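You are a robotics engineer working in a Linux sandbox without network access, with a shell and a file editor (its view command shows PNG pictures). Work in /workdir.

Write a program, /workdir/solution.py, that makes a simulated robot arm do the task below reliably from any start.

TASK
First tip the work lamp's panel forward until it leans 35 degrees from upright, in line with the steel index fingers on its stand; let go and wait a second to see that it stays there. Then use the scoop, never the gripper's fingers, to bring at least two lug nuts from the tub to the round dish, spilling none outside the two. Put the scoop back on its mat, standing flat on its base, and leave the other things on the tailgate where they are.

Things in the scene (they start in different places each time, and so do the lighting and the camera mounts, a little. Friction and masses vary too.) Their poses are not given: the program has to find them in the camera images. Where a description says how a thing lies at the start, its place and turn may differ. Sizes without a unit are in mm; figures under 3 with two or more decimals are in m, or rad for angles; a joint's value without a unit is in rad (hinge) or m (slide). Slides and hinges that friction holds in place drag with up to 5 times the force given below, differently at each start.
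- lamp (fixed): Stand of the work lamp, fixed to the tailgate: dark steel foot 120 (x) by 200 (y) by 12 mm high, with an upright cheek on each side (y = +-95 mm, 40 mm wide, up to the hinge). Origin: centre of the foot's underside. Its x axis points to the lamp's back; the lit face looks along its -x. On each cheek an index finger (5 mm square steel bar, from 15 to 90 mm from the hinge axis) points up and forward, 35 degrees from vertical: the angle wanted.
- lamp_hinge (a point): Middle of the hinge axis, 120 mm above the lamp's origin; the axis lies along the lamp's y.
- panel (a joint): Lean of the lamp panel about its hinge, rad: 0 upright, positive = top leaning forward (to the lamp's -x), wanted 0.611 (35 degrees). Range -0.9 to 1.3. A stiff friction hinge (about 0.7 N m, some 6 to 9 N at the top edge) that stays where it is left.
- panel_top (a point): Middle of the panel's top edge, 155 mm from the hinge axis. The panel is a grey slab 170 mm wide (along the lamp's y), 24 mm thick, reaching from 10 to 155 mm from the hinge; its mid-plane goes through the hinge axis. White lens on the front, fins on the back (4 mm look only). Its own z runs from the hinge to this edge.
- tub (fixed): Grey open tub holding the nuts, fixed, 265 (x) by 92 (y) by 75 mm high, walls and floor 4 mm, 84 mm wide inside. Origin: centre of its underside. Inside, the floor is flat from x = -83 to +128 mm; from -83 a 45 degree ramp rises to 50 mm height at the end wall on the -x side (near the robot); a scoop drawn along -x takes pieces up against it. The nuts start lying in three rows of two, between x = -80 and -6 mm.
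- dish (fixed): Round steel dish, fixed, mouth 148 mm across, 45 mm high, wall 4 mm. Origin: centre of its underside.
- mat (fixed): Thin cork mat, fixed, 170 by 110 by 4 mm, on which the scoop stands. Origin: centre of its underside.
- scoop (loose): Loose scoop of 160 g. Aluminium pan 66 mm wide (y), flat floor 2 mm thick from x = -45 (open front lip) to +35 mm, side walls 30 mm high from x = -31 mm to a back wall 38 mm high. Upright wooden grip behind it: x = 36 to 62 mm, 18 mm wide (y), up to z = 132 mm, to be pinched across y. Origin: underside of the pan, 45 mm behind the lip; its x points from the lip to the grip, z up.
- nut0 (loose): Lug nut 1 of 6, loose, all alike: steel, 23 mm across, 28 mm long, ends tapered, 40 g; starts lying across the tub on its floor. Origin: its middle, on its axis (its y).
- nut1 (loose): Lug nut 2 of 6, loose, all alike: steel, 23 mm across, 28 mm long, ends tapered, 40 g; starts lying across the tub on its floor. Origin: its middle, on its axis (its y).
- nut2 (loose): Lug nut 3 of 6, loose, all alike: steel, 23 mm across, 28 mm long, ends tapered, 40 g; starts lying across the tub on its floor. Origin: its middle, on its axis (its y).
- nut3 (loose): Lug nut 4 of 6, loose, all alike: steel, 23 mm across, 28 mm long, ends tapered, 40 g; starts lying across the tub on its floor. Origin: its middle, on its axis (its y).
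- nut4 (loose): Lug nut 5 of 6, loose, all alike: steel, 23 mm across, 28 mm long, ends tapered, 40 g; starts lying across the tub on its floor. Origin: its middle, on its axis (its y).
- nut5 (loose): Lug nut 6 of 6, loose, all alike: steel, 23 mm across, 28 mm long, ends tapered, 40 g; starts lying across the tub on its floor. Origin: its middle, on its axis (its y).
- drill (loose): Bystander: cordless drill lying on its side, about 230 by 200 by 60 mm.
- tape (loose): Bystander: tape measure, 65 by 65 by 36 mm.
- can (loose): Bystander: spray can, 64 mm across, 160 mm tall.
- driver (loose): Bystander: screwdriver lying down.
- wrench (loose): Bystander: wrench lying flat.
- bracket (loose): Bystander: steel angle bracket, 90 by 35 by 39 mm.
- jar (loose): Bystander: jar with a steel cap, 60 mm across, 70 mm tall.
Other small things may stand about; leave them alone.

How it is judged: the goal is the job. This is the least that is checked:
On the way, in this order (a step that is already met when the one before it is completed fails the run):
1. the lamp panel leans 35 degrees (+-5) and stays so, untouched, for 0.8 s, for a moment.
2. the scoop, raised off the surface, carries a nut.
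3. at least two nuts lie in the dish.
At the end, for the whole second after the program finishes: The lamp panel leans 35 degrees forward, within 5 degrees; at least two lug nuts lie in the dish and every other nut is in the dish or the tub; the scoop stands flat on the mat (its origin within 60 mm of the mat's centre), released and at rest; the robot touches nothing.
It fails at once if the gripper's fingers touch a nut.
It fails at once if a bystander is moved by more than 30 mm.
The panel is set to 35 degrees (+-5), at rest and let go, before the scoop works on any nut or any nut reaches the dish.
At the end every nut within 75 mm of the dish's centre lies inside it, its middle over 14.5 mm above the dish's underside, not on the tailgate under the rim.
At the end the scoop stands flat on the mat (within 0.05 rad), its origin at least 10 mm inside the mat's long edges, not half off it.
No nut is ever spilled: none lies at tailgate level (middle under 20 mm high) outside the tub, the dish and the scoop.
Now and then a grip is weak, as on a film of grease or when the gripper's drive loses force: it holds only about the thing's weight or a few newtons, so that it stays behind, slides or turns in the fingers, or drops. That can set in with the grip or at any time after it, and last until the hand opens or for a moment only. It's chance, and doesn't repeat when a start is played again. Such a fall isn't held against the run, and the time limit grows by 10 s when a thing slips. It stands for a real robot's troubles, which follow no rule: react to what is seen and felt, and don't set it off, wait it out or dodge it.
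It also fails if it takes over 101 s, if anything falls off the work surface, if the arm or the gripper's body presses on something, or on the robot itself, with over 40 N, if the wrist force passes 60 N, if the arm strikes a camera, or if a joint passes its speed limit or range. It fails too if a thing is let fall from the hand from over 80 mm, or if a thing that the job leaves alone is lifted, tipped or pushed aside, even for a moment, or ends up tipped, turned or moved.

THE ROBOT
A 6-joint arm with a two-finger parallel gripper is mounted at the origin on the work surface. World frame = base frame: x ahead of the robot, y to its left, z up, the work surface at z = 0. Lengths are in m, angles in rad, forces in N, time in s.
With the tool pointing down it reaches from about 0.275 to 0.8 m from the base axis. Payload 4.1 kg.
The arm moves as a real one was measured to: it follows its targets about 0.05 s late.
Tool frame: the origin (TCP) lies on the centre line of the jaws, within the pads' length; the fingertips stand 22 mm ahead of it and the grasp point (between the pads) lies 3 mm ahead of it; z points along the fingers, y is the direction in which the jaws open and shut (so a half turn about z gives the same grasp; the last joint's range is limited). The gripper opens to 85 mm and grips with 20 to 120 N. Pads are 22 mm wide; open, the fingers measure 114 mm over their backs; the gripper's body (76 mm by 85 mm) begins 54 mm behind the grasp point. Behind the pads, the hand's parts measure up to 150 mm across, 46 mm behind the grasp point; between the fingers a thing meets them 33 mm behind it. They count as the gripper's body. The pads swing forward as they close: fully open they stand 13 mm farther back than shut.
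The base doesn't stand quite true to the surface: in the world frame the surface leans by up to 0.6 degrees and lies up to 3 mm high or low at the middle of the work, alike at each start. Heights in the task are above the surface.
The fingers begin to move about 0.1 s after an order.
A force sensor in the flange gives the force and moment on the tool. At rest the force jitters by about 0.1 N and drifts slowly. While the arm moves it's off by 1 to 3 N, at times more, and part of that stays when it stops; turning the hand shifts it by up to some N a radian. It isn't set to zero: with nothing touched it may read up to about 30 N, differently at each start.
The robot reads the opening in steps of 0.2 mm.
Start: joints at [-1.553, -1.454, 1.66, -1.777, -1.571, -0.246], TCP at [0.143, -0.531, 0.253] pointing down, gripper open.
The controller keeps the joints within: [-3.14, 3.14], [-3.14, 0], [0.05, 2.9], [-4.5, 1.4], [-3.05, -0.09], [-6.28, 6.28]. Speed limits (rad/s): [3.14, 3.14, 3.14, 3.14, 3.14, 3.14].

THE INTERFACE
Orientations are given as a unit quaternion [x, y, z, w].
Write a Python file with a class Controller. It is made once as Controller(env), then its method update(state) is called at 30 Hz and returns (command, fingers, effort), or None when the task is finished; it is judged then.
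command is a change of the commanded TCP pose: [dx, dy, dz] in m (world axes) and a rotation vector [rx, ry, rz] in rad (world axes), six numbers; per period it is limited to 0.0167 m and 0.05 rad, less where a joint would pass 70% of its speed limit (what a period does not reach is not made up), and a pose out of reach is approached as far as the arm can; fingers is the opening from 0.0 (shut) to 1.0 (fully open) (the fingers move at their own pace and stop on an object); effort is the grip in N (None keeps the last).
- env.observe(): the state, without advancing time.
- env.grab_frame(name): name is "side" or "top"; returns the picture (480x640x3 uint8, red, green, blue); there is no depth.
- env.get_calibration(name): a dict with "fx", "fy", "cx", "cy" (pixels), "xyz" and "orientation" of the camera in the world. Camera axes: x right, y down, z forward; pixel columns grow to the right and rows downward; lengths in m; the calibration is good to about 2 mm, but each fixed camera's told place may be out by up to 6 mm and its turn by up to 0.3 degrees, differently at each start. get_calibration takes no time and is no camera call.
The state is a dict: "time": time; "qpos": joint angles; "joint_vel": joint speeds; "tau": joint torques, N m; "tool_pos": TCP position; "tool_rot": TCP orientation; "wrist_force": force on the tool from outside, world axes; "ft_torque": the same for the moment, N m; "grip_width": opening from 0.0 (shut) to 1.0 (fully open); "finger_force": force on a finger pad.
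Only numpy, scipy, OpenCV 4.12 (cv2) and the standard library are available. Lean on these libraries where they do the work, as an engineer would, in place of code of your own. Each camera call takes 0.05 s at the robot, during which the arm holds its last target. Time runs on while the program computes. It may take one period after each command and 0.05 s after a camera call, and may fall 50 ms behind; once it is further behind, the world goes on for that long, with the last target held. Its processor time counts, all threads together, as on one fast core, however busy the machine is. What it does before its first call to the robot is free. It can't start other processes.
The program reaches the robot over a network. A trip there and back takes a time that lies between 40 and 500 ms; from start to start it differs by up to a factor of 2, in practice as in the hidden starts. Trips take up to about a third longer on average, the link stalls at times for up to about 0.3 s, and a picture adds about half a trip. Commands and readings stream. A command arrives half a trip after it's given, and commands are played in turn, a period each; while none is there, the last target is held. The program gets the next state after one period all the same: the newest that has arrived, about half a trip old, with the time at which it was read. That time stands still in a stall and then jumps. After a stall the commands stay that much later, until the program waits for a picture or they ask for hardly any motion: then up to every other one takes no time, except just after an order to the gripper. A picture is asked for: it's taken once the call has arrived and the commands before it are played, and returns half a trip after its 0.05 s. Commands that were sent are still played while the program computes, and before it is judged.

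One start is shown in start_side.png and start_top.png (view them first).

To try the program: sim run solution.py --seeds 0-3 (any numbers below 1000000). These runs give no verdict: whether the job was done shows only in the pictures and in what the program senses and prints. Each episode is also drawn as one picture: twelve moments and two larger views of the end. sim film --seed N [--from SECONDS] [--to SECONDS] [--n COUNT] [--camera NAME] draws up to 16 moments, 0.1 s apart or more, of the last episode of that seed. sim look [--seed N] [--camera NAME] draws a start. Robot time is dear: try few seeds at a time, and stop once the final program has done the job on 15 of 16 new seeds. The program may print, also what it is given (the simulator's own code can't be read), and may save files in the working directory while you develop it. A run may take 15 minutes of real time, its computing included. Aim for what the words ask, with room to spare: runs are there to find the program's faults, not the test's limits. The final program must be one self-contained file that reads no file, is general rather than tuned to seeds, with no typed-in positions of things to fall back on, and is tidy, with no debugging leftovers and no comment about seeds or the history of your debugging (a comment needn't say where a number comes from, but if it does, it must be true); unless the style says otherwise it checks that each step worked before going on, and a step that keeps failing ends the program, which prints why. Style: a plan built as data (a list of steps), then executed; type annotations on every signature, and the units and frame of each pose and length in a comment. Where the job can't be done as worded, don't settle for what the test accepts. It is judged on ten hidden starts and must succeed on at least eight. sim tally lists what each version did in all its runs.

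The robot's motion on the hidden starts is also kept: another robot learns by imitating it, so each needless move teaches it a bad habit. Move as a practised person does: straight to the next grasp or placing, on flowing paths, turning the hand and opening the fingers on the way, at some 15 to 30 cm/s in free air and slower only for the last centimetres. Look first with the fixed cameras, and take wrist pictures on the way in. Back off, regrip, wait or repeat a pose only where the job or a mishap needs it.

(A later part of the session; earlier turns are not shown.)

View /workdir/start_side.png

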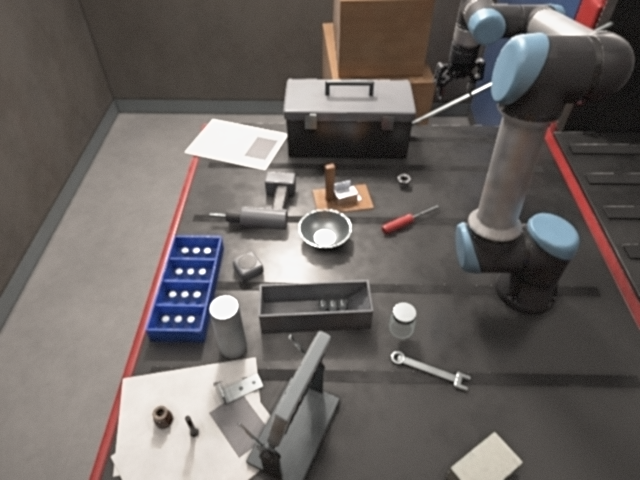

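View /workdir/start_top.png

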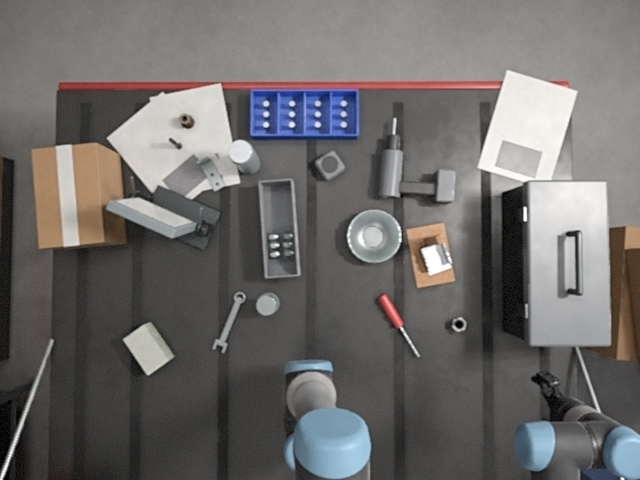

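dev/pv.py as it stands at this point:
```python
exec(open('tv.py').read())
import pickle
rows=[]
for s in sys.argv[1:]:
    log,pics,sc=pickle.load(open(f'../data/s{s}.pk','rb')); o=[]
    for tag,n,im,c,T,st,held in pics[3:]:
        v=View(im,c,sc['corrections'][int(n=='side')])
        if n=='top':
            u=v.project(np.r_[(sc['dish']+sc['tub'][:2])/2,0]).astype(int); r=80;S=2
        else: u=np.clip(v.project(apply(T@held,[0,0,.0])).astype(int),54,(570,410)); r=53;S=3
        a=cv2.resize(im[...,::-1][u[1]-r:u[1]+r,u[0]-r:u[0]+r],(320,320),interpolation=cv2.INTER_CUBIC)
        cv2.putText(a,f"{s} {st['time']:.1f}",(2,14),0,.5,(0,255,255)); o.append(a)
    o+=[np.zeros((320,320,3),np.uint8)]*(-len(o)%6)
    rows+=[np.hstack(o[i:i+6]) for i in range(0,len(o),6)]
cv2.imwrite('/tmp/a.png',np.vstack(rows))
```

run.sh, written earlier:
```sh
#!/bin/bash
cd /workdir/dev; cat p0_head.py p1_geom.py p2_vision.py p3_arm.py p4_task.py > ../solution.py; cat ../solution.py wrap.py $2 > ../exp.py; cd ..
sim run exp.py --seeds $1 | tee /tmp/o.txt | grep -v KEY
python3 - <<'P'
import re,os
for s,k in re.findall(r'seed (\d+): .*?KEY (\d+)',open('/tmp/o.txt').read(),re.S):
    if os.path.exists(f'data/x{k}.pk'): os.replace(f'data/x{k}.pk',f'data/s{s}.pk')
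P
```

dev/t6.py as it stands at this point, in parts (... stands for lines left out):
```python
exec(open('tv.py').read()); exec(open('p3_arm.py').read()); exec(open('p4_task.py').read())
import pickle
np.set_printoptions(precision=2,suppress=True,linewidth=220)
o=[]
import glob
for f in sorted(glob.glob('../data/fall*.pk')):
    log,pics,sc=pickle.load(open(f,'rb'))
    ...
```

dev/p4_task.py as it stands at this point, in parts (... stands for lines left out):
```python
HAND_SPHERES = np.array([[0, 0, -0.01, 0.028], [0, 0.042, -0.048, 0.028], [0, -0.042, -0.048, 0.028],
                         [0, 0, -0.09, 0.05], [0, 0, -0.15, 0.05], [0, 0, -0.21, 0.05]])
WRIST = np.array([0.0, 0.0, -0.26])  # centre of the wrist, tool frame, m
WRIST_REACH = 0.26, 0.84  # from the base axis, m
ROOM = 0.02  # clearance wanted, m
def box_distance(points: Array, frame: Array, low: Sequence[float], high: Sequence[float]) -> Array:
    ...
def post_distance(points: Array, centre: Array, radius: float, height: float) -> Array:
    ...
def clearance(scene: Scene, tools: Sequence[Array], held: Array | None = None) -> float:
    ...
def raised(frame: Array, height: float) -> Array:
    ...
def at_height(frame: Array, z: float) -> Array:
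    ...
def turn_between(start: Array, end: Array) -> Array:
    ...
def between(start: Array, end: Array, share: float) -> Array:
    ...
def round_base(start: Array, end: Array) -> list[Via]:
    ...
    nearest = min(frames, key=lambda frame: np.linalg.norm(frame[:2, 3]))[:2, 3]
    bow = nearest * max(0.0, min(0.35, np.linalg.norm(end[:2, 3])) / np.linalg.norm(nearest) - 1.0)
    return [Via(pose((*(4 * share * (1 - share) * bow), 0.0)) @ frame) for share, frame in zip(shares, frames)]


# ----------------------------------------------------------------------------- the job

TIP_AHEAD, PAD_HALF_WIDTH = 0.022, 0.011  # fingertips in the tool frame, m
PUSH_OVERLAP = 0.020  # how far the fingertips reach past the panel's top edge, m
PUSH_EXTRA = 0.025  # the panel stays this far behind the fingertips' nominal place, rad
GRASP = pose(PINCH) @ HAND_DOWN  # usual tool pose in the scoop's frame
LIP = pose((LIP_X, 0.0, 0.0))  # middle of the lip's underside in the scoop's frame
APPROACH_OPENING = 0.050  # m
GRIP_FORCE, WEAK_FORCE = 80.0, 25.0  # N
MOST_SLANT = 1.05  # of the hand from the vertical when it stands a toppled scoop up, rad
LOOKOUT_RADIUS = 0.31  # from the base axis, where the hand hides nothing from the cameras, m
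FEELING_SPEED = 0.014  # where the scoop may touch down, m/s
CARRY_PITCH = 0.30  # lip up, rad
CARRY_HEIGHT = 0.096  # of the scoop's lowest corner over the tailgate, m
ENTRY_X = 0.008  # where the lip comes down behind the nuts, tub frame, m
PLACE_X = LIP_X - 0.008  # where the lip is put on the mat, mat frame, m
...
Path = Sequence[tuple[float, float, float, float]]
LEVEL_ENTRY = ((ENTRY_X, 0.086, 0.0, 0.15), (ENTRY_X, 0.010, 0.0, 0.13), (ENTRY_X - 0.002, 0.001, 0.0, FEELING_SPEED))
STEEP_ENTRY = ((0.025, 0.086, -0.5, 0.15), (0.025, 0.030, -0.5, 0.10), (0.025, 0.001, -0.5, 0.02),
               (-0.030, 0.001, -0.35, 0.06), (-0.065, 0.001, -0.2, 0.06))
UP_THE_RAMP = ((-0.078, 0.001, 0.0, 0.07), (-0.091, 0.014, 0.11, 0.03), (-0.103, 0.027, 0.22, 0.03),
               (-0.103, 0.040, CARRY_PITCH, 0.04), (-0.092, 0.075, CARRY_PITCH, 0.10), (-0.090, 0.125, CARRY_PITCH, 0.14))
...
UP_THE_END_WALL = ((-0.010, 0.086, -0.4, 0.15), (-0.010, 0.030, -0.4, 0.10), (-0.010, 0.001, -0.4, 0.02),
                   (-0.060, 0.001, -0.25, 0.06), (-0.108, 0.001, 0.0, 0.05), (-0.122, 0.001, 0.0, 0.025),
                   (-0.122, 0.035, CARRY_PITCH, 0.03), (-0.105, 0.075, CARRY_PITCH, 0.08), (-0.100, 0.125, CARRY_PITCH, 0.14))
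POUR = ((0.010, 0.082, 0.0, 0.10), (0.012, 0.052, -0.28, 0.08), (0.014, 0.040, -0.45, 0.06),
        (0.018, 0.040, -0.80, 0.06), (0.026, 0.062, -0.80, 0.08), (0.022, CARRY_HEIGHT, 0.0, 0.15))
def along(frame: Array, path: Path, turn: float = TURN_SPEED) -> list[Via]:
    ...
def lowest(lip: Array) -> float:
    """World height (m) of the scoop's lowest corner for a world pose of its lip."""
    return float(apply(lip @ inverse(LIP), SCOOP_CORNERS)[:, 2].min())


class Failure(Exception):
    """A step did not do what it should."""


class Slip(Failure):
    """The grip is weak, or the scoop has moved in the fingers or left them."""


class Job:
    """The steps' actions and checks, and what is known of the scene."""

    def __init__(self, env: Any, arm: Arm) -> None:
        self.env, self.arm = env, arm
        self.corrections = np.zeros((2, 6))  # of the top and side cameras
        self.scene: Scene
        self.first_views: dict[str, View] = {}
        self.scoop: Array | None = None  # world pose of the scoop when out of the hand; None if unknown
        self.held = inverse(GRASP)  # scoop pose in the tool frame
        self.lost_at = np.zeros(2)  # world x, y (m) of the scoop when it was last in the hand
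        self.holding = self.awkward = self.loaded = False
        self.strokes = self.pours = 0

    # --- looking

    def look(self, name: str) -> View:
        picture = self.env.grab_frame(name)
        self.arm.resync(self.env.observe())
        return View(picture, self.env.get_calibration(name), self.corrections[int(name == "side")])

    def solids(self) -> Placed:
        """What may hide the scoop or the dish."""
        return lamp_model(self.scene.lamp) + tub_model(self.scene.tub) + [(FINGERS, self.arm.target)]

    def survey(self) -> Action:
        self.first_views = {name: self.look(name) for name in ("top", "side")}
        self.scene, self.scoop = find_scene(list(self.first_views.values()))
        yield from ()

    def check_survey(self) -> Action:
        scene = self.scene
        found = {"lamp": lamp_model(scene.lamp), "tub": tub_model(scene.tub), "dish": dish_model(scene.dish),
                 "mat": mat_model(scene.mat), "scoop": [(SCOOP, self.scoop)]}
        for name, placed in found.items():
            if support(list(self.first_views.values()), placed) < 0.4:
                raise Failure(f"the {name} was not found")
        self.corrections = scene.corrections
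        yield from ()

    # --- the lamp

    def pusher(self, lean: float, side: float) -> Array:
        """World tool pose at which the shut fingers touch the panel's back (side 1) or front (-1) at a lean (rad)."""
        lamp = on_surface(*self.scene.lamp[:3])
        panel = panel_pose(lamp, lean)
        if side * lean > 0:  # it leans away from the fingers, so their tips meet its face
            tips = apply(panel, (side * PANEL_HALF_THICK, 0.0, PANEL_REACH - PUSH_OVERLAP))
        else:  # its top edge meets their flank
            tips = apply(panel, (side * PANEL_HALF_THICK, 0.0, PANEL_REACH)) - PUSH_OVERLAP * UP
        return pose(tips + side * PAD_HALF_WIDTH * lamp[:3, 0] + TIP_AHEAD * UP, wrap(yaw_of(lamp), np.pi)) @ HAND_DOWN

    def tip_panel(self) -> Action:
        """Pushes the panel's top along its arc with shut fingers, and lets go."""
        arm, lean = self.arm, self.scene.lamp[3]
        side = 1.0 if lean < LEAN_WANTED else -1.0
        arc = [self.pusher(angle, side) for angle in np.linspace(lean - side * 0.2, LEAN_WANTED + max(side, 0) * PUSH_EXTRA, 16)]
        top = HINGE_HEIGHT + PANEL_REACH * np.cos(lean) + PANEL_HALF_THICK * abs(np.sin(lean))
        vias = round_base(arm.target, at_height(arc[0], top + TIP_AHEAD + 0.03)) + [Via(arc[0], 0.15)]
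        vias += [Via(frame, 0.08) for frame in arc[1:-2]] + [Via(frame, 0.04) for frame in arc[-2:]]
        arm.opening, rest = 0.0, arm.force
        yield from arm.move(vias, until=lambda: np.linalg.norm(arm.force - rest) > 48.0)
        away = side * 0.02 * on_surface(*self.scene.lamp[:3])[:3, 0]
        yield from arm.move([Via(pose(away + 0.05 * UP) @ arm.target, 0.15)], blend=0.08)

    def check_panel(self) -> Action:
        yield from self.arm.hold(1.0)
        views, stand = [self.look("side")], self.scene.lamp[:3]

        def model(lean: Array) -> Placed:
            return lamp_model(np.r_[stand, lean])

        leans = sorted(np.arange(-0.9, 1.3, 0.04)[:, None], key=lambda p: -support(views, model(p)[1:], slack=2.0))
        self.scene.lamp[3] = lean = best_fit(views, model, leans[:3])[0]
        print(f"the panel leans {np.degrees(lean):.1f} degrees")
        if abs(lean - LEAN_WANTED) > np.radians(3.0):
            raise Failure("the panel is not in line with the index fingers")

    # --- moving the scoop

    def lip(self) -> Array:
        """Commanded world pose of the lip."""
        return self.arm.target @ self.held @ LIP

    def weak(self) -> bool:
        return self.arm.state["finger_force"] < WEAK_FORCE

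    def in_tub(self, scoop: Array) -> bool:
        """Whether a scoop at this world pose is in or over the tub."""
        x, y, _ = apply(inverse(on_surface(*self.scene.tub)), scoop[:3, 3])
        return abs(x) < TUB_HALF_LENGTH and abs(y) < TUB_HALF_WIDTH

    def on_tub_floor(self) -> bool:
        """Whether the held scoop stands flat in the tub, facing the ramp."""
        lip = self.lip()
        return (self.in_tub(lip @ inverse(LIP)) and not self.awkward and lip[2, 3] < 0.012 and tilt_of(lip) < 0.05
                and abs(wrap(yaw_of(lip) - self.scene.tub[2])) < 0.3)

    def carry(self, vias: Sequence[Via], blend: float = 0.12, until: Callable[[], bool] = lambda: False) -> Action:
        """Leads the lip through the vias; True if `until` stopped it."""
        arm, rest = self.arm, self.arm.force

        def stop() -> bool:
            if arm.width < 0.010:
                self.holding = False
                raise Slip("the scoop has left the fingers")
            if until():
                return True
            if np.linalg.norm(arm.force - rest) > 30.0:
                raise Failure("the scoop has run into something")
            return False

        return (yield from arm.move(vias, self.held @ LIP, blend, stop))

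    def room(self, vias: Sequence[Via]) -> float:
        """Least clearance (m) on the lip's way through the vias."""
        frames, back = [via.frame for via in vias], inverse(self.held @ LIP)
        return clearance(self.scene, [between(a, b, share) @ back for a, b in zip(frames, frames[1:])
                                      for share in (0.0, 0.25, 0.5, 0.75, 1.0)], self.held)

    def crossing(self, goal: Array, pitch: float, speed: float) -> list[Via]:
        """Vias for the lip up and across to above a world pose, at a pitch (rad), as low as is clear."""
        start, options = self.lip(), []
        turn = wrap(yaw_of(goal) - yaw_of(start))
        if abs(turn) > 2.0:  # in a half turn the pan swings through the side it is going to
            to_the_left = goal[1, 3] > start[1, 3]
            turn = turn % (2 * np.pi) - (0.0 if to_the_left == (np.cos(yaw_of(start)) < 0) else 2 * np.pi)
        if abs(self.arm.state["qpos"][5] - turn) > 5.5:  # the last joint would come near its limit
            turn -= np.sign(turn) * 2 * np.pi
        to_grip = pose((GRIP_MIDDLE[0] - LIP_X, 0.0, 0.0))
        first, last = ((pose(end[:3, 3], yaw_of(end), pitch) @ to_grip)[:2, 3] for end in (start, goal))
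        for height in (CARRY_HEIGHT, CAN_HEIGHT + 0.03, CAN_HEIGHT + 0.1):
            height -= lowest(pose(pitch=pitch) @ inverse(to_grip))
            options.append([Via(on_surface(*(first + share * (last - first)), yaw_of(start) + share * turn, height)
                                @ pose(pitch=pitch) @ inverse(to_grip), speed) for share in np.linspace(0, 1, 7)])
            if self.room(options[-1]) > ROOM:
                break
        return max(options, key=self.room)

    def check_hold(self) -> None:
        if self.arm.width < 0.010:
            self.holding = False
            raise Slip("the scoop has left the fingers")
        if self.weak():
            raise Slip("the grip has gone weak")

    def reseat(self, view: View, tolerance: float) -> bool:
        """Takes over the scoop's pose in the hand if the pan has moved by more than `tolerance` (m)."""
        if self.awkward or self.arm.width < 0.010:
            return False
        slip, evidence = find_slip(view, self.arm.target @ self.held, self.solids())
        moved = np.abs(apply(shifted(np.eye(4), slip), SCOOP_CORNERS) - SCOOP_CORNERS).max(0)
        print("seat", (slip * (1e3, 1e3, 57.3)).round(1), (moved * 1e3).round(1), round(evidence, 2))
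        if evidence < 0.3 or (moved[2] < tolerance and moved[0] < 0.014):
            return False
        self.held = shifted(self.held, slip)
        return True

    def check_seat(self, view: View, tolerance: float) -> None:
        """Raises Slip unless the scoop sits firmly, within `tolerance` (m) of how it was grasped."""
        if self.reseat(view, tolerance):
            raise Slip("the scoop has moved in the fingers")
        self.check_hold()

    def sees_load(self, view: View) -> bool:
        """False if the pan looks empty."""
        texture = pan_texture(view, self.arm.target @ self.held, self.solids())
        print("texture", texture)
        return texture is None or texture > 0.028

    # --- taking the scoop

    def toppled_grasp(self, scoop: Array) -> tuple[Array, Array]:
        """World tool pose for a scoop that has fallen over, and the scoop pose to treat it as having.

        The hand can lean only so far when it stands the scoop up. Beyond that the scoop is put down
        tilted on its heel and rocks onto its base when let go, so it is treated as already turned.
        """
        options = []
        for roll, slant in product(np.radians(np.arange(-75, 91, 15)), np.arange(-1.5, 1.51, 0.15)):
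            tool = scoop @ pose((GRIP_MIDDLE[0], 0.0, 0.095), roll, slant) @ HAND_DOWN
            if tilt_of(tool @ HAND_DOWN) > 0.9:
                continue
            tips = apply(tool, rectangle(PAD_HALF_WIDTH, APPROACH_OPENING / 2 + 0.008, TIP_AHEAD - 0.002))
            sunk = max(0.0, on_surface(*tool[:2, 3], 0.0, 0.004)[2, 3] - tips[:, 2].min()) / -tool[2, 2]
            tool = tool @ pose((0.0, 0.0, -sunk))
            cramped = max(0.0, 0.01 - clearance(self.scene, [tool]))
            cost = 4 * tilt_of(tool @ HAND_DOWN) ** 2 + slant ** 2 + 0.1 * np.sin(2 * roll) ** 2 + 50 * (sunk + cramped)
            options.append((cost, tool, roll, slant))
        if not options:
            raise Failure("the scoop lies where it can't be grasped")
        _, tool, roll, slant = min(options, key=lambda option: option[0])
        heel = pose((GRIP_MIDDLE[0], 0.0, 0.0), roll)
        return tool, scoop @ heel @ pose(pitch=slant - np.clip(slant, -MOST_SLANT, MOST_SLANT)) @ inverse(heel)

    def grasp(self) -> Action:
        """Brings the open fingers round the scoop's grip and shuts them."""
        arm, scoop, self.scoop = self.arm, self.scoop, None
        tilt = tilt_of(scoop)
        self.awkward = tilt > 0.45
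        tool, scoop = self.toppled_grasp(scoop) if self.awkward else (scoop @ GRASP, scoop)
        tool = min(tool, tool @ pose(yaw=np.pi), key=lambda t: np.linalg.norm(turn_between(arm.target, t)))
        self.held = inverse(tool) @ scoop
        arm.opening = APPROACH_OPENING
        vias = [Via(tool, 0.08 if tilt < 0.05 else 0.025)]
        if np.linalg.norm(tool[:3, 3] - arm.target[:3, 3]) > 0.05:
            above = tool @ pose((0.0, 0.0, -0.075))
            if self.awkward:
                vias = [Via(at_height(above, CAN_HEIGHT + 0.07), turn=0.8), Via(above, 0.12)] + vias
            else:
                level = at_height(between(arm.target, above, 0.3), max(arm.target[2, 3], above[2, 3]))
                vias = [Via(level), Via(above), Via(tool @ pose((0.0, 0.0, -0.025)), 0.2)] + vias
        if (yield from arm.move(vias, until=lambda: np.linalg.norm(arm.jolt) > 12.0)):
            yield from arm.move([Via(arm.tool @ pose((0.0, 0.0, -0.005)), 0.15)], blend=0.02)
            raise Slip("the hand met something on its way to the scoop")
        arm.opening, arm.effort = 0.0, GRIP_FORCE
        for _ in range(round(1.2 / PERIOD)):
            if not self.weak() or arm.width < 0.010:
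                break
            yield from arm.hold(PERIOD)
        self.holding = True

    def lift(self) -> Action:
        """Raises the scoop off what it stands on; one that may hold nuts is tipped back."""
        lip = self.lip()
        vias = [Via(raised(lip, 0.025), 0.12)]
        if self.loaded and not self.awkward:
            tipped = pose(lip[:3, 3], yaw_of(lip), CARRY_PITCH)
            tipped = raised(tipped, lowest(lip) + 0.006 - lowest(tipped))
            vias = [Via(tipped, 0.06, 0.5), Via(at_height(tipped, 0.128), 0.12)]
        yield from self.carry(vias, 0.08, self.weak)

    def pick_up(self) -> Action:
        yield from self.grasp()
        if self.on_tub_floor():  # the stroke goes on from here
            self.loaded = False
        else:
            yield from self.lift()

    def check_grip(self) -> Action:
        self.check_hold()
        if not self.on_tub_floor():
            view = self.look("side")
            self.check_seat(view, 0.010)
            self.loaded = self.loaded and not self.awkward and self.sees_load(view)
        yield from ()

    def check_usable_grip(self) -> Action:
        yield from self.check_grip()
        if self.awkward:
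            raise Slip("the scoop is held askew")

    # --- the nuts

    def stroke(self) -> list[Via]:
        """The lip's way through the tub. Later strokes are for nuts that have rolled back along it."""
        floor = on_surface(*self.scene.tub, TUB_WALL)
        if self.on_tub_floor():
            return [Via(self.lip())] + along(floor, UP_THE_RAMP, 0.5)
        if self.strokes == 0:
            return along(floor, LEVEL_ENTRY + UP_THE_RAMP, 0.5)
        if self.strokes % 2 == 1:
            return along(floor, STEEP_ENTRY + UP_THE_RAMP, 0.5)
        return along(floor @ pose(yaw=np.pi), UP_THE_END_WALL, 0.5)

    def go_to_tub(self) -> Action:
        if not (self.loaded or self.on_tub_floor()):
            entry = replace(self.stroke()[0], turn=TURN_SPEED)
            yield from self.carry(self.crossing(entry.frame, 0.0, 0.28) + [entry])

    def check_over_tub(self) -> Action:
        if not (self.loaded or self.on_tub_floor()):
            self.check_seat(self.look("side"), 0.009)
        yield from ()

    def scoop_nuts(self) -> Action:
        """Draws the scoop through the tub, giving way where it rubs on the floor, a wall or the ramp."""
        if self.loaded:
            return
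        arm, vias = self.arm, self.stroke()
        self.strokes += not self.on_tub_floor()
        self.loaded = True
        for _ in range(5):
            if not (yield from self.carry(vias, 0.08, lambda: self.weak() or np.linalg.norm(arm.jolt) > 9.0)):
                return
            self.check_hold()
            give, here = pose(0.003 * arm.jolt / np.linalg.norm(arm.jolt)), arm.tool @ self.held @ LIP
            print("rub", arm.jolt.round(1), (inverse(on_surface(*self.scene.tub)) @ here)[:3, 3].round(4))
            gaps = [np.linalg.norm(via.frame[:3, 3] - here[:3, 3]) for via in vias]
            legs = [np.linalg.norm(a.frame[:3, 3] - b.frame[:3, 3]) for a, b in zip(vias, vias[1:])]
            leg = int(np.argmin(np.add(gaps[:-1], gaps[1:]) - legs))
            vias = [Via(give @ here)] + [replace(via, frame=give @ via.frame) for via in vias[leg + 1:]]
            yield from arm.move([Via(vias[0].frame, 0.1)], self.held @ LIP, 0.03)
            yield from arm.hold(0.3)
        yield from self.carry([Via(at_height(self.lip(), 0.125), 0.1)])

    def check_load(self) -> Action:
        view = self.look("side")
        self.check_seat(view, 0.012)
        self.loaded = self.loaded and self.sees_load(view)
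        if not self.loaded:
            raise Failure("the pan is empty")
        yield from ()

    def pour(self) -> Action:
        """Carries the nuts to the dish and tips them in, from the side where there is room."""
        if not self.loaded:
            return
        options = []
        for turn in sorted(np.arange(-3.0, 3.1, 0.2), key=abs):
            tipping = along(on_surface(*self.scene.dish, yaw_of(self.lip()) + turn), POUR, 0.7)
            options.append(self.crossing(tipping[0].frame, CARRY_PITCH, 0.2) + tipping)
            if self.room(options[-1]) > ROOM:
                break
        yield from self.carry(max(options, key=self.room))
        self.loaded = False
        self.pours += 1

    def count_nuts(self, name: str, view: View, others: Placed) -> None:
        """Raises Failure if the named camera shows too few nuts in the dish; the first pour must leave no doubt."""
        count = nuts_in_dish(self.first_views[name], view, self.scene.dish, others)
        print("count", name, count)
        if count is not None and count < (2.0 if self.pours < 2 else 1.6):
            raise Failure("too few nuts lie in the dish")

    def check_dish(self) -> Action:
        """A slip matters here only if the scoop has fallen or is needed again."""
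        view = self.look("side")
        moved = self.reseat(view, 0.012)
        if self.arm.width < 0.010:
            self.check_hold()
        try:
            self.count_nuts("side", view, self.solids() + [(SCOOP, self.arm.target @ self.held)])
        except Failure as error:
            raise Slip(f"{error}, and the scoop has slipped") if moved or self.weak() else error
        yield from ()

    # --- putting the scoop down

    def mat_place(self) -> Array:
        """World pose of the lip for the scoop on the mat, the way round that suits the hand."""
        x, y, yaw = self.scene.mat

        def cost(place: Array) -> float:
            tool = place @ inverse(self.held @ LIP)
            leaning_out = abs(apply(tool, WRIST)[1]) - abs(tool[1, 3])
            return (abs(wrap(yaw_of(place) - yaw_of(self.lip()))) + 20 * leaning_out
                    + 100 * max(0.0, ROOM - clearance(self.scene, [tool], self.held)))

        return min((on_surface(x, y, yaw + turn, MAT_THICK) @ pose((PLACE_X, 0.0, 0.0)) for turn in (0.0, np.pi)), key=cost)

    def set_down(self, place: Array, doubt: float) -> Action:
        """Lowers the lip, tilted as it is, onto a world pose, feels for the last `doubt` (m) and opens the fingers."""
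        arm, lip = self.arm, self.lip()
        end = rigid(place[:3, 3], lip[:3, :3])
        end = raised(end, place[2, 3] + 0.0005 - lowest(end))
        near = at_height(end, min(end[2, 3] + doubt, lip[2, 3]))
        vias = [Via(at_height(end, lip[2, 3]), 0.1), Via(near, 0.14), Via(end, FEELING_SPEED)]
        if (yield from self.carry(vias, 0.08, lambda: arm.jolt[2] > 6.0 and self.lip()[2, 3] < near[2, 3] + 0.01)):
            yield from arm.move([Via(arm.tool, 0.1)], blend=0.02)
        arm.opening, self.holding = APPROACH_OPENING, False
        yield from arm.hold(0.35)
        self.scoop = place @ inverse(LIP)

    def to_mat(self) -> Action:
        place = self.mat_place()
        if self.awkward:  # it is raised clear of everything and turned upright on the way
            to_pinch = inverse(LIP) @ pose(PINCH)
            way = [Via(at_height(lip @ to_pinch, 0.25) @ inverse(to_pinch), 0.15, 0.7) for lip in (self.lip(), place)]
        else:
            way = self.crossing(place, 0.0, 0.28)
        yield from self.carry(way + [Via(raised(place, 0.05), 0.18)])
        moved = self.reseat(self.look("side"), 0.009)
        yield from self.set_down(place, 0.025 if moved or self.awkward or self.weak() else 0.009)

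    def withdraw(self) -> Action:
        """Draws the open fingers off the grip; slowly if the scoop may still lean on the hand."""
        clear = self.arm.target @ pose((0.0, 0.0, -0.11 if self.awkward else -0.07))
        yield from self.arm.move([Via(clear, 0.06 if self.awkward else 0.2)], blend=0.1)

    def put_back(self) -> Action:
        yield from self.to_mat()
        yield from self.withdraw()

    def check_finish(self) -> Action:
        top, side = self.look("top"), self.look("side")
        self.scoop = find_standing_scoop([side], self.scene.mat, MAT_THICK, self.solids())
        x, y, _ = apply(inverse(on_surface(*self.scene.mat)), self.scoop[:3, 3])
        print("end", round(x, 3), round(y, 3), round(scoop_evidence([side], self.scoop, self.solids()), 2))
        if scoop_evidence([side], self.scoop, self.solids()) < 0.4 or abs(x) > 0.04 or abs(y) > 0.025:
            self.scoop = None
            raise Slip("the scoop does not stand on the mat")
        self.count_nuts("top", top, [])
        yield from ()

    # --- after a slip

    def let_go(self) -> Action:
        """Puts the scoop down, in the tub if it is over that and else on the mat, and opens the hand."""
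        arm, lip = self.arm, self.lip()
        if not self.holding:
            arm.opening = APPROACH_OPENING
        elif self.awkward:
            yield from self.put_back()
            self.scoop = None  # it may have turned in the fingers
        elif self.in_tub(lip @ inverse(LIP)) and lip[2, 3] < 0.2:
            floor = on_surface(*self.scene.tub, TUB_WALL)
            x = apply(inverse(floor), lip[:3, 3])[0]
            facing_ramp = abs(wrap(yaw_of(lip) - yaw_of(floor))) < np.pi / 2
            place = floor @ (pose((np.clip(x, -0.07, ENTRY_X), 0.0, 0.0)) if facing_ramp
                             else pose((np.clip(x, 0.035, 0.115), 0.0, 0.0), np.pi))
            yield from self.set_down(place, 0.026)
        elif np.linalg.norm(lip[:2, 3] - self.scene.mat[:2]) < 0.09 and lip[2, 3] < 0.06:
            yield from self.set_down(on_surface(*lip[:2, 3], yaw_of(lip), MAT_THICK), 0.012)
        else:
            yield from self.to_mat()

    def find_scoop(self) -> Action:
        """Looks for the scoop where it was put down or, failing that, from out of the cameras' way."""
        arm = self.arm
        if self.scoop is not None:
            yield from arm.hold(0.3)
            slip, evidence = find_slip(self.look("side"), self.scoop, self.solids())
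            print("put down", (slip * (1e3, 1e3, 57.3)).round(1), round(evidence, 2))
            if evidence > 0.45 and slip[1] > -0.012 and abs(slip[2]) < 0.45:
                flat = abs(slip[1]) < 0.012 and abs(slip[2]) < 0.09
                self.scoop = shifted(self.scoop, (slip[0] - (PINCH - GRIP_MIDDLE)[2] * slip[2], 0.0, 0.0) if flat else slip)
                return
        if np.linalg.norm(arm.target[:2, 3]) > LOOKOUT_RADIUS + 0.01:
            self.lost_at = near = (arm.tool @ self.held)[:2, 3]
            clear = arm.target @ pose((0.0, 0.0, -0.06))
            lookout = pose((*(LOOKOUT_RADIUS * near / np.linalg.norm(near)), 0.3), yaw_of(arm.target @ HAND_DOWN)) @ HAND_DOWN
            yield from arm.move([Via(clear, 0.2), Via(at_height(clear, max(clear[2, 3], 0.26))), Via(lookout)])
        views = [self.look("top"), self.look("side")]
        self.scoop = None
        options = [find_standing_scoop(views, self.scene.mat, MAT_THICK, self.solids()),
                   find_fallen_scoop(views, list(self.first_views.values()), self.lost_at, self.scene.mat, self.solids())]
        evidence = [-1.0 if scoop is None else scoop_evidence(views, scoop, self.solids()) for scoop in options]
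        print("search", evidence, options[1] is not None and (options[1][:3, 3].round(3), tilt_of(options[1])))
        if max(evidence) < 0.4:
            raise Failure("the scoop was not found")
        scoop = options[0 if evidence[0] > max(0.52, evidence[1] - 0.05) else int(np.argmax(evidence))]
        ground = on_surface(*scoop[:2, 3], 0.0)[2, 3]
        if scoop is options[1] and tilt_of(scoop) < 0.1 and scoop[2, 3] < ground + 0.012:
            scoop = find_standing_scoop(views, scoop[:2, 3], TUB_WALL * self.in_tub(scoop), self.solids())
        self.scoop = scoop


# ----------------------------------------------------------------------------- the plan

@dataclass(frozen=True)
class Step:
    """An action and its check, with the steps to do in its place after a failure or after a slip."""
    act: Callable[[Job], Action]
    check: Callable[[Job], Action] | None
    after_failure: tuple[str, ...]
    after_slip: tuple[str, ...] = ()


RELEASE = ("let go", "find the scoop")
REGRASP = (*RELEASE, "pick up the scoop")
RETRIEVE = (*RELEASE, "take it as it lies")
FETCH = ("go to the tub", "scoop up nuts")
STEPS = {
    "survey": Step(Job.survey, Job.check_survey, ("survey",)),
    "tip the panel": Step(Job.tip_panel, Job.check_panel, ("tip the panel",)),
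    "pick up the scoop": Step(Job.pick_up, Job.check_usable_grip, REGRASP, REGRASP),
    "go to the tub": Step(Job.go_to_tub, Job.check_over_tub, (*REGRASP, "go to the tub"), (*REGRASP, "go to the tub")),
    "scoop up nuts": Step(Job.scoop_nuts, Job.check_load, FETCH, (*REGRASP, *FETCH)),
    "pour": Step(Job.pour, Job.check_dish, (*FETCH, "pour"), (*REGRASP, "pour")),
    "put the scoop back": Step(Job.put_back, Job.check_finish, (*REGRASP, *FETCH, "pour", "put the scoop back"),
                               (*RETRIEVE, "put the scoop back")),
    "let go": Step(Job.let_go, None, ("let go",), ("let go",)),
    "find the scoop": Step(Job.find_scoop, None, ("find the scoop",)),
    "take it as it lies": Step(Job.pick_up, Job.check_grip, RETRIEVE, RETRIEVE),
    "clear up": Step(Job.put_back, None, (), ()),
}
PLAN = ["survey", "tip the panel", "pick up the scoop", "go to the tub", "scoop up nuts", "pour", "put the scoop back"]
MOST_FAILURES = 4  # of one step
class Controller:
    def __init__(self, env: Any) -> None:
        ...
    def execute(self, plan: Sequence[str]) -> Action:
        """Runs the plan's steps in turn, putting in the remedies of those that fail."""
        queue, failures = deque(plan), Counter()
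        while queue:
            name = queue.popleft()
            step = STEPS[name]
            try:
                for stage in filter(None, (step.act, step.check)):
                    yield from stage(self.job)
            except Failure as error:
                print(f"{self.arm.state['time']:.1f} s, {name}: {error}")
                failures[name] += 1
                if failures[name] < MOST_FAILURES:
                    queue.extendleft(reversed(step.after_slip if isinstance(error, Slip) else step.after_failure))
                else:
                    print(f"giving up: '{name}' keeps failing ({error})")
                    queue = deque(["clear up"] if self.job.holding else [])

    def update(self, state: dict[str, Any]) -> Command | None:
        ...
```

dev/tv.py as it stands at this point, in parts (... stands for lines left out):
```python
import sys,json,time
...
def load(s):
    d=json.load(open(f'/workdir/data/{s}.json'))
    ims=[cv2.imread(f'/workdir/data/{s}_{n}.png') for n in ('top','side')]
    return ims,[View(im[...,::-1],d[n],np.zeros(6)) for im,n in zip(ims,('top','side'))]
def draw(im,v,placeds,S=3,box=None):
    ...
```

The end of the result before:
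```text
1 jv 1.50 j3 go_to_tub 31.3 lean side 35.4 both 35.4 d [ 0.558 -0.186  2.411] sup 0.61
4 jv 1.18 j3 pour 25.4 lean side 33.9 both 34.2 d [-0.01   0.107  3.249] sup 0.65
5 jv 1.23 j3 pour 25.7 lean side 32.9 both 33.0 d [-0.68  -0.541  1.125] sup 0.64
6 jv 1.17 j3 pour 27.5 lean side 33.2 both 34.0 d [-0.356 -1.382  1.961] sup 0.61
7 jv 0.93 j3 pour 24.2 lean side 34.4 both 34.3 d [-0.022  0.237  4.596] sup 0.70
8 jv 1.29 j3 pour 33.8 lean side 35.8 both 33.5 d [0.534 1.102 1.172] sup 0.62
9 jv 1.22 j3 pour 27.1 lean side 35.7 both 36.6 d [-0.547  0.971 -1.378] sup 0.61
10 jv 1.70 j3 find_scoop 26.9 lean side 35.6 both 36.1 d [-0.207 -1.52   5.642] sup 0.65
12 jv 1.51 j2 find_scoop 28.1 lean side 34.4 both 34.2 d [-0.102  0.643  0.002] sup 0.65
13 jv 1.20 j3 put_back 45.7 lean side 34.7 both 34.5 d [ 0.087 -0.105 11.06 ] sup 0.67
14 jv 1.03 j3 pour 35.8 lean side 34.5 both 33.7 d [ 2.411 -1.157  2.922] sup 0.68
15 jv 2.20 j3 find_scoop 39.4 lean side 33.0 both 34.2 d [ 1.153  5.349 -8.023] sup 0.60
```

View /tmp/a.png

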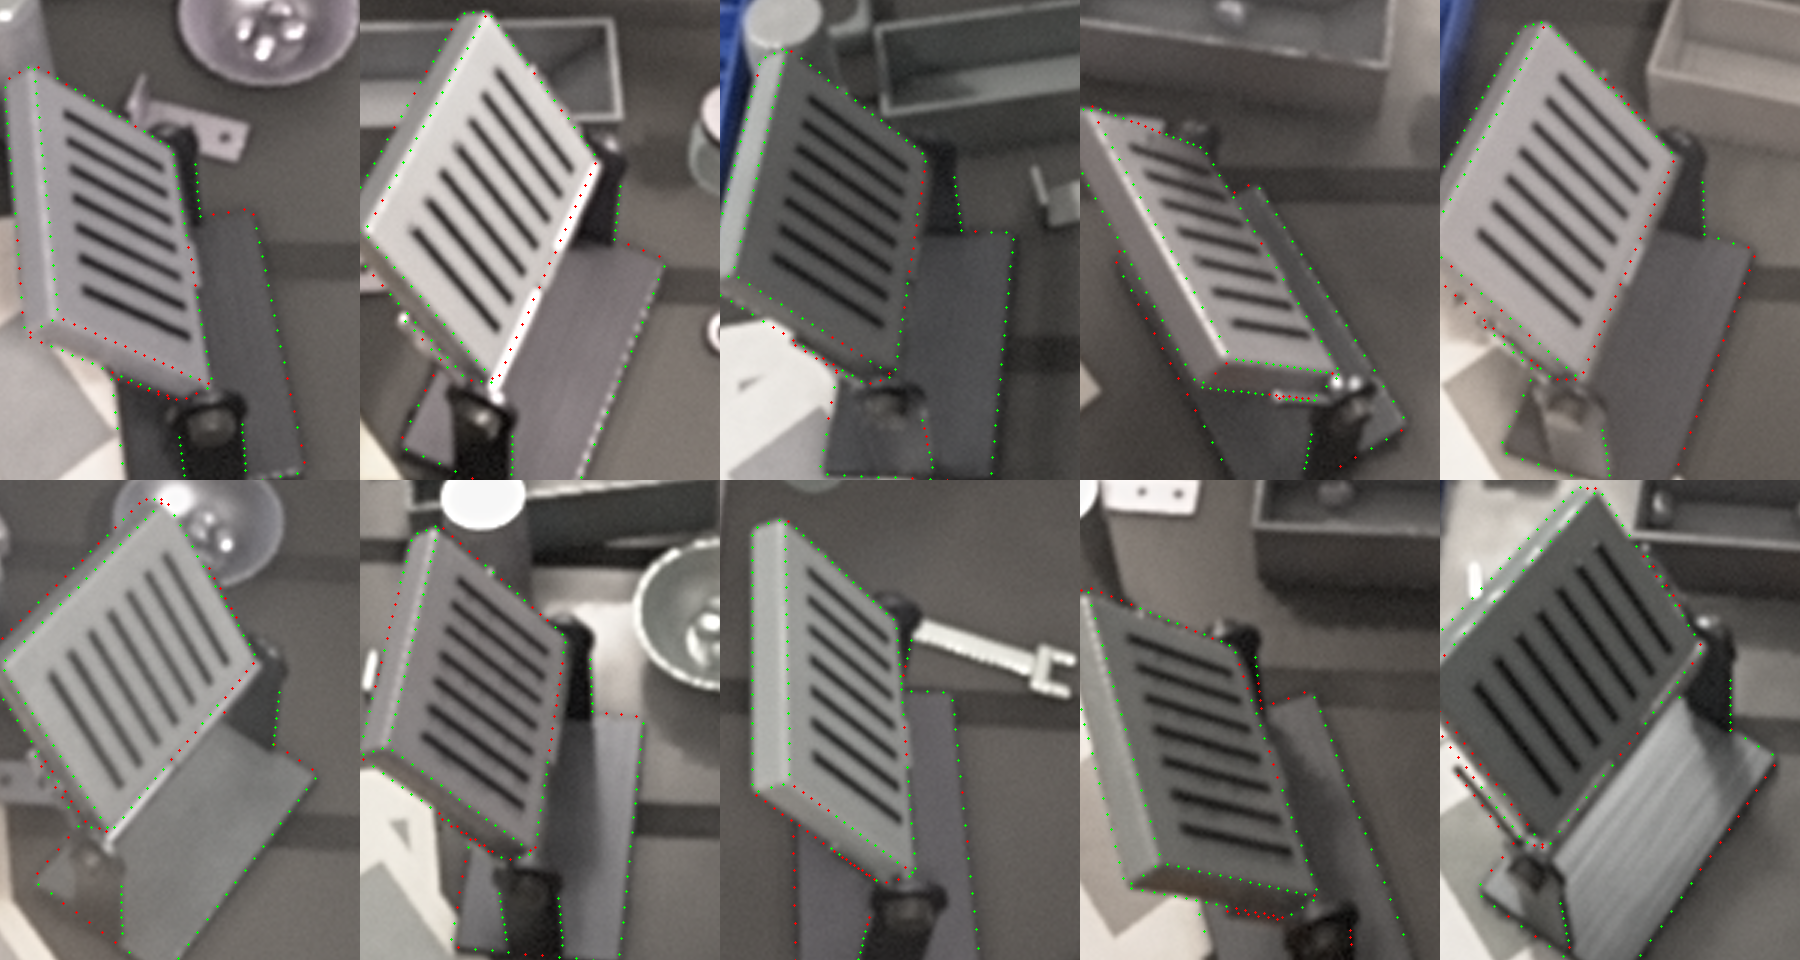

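```bash
cd /workdir/dev; python3 - <<'E'
import re
def R(a,b):
    global s
    assert a in s,a
    s=s.replace(a,b)
def B(a,b,new):
    global s
    i=s.index(a); j=s.index(b,i); s=s[:i]+new+s[j:]
s=open('p4_task.py').read()
s=re.sub(r'\n *print\("(seat|texture|rub|count|end|put down|search)".*','',s)
s=s.replace("\n        yield from ()","")
s=re.sub(r"def (check_\w+)\(self\) -> Action",r"def \1(self) -> None",s)
B("    def survey","    # --- the lamp",'''    def survey(self) -> None:
        """Finds the things in both cameras and checks that each was really seen."""
        self.first_views = {name: self.look(name) for name in CAMERAS}
        views = list(self.first_views.values())
        scene, scoop = find_scene(views)
        found = {"lamp": lamp_model(scene.lamp), "tub": tub_model(scene.tub), "dish": dish_model(scene.dish),
                 "mat": mat_model(scene.mat), "scoop": [(SCOOP, scoop)]}
        for name, placed in found.items():
            if support(views, placed) < SEEN:
                raise Failure(f"the {name} was not found")
        self.scene, self.scoop, self.corrections = scene, scoop, scene.corrections

''')
R('self.corrections[int(name == "side")]','self.corrections[CAMERAS.index(name)]')
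R("TIP_AHEAD, PAD",'CAMERAS = ("top", "side")\nSEEN = 0.4  # least edge evidence for a thing to count as seen\nTIP_AHEAD, PAD') if False else None
s=s.replace("TIP_AHEAD, PAD_HALF_WIDTH = ",'CAMERAS = ("top", "side")\nSEEN = 0.4  # least edge evidence for a thing to count as seen\nTIP_AHEAD, PAD_HALF_WIDTH = ')
R('''        yield from self.arm.hold(1.0)
        views, stand = [self.look("side")], self.scene.lamp[:3]''','''        views, stand = [self.look(name) for name in CAMERAS], self.scene.lamp[:3]''')
R("0.15)], blend=0.08)\n\n    def check_panel","0.15)], blend=0.08)\n        yield from arm.hold(0.7)  # with the retreat and the pictures, over a second\n\n    def check_panel")
R("with shut fingers, and lets go.","with shut fingers, lets go and waits.")
R("np.arange(-0.9, 1.3, 0.04)[:, None]","np.arange(-0.9, 1.3, 0.05)[:, None]")
R("        yield from self.check_grip()","        self.check_grip()")
R("self.holding = self.awkward = self.loaded = False","self.holding = False\n        self.awkward = False  # it was taken lying, so the grasp serves only to stand it up\n        self.loaded = False  # nuts may lie in the pan\n        self.delivered = False  # enough nuts were seen in the dish")
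R('''        if count is not None and count < (2.0 if self.pours < 2 else 1.6):
            raise Failure("too few nuts lie in the dish")
''','''        if count is None:
            return
        print(f"about {count:.1f} nuts lie in the dish")
        if count < (2.0 if self.pours < 2 else 1.6):
            raise Failure("too few nuts lie in the dish")
        self.delivered = True
''')
B("    def check_finish","    # --- after a slip",'''    def check_finish(self) -> None:
        """Looks that the scoop stands on the mat, and into the dish if the lamp hid that earlier."""
        side = self.look("side")
        self.scoop = find_standing_scoop([side], self.scene.mat, MAT_THICK, self.solids())
        x, y, _ = apply(inverse(on_surface(*self.scene.mat)), self.scoop[:3, 3])
        if scoop_evidence([side], self.scoop, self.solids()) < 0.5 or abs(x) > 0.04 or abs(y) > 0.025:
            self.scoop = None
            raise Slip("the scoop does not stand on the mat")
        if not self.delivered:
            self.count_nuts("top", self.look("top"), [])

''')
R("        if not (self.loaded or self.on_tub_floor()):\n            self.check_seat(self.look(\"side\"), 0.009)","        if not (self.loaded or self.on_tub_floor()):\n            self.check_seat(self.look(\"side\"), 0.009)")
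R("[Via(clear, 0.2), Via(at_height(clear, max(clear[2, 3], 0.26))), Via(lookout)]","[Via(clear, 0.2), Via(at_height(clear, max(clear[2, 3], 0.26)), 0.2), Via(lookout, 0.22, 0.6)]")
R('views = [self.look("top"), self.look("side")]','views = [self.look(name) for name in CAMERAS]')
R("max(evidence) < 0.4","max(evidence) < SEEN")
R("    act: Callable[[Job], Action]\n    check: Callable[[Job], Action] | None","    act: Callable[[Job], Action] | None\n    check: Callable[[Job], None] | None")
R("Step(Job.survey, Job.check_survey,","Step(None, Job.survey,")
R('''                for stage in filter(None, (step.act, step.check)):
                    yield from stage(self.job)
''','''                if step.act:
                    yield from step.act(self.job)
                if step.check:
                    step.check(self.job)
''')
R('''                    queue = deque(["clear up"] if self.job.holding else [])''','''                    queue = deque(["clear up"] if self.job.holding and name != "clear up" else [])''')
open('p4_task.py','w').write(s)
E
cat >> wrap.py <<'E'
def _spy(name,fmt):
    f=globals()[name]
    def g(*a,**k):
        r=f(*a,**k); print('  .',name,fmt(r)); return r
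    globals()[name]=g
_spy('find_slip',lambda r:f'{(r[0]*(1e3,1e3,57.3)).round(1)} {r[1]:.2f}')
_spy('pan_texture',lambda r:r and round(r,3))
E
python3 - > hook.py <<'E'
import json
k=lambda s:'%d'%(json.load(open(f'/workdir/data/{s}.json'))['top']['xyz'][0]*1e8)
print(f'''
_RAMP=UP_THE_RAMP; _cn=Job.count_nuts
def _hook(s,c,st):
    global PUSH_EXTRA,UP_THE_RAMP
    if s.key=={k(16)!r}:
        if not hasattr(s,'once'):
            s.once=1
            def cn(j,*a):
                if j.pours<2: raise Failure('EMULATED miscount')
                _cn(j,*a)
            Job.count_nuts=cn
    if s.key=={k(17)!r}:
        UP_THE_RAMP=_RAMP if s.job.strokes else ((-.062,.001,0.,.07),(-.066,.034,.3,.04))+_RAMP[-2:]
    return c
Controller.hook=_hook
_init=Controller.__init__
def _i(s,env):
    _init(s,env)
    if s.key=={k(16)!r}:
        global PUSH_EXTRA
        PUSH_EXTRA=.16
Controller.__init__=_i
''')
E
./run.sh 16,17 hook.py; python3 pv.py 16 17
```

View /tmp/a.png

```text
seed 16: ran (84.43 s, 2.8 s of it while the program computed)
  peaks (forces smoothed over 0.04 s; joint_speed as a share of its limit): {'wrist_N': 8.65, 'joint_speed': 0.55}
  printed:
    the panel leans 42.1 degrees
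    10.0 s, tip the panel: the panel is not in line with the index fingers
    the panel leans 34.8 degrees
      . find_slip [2.5 2.1 1.8] 0.67
      . find_slip [0.7 2.8 2.2] 0.66
      . find_slip [0.5 0.3 1.8] 0.60
      . pan_texture 0.11
      . find_slip [0.5 6.3 0.6] 0.72
    32.0 s, pour: EMULATED miscount
      . find_slip [-3.9  6.9 -2.2] 0.72
      . find_slip [-0.1  1.3  1.7] 0.58
      . pan_texture 0.022
    41.2 s, scoop up nuts: the pan is empty
      . find_slip [-1.7  3.7 -0.4] 0.54
      . find_slip [-1.5  4.3  0.7] 0.75
      . pan_texture 0.013
    53.7 s, scoop up nuts: the pan is empty
      . find_slip [-2.4  6.6 -1.7] 0.71
      . find_slip [0.  0.9 1.7] 0.59
      . pan_texture 0.026
    65.0 s, scoop up nuts: the pan is empty
      . find_slip [-2.   3.9 -1. ] 0.54
      . find_slip [2.2 2.1 3. ] 0.73
      . pan_texture 0.013
    77.3 s, scoop up nuts: the pan is empty
    giving up: 'scoop up nuts' keeps failing (the pan is empty)
      . find_slip [-5.5  6.3 -1.1] 0.83
seed 17: ran (41.02 s, 1.88 s of it while the program computed)
  peaks (forces smoothed over 0.04 s; joint_speed as a share of its limit): {'wrist_N': 14.73, 'joint_speed': 0.35}
  printed:
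    the panel leans 33.8 degrees
      . find_slip [-2.2  1.  -1.2] 0.68
      . find_slip [-1.8 -0.5 -0.8] 0.73
      . find_slip [  2.2  -4.2 -15.3] 0.75
    21.7 s, scoop up nuts: the scoop has moved in the fingers
      . find_slip [ 1.5 -2.6  0.4] 0.76
      . find_slip [-1.9 -2.  -0.6] 0.62
      . pan_texture 0.094
      . find_slip [-0.7  0.3 -0.1] 0.61
    about 2.8 nuts lie in the dish
      . find_slip [1.3 1.9 1.2] 0.81
seed 16 drawn, picture: /workdir/pics/film_49_16.png
seed 17 drawn, picture: /workdir/pics/film_49_17.png
2 run
```

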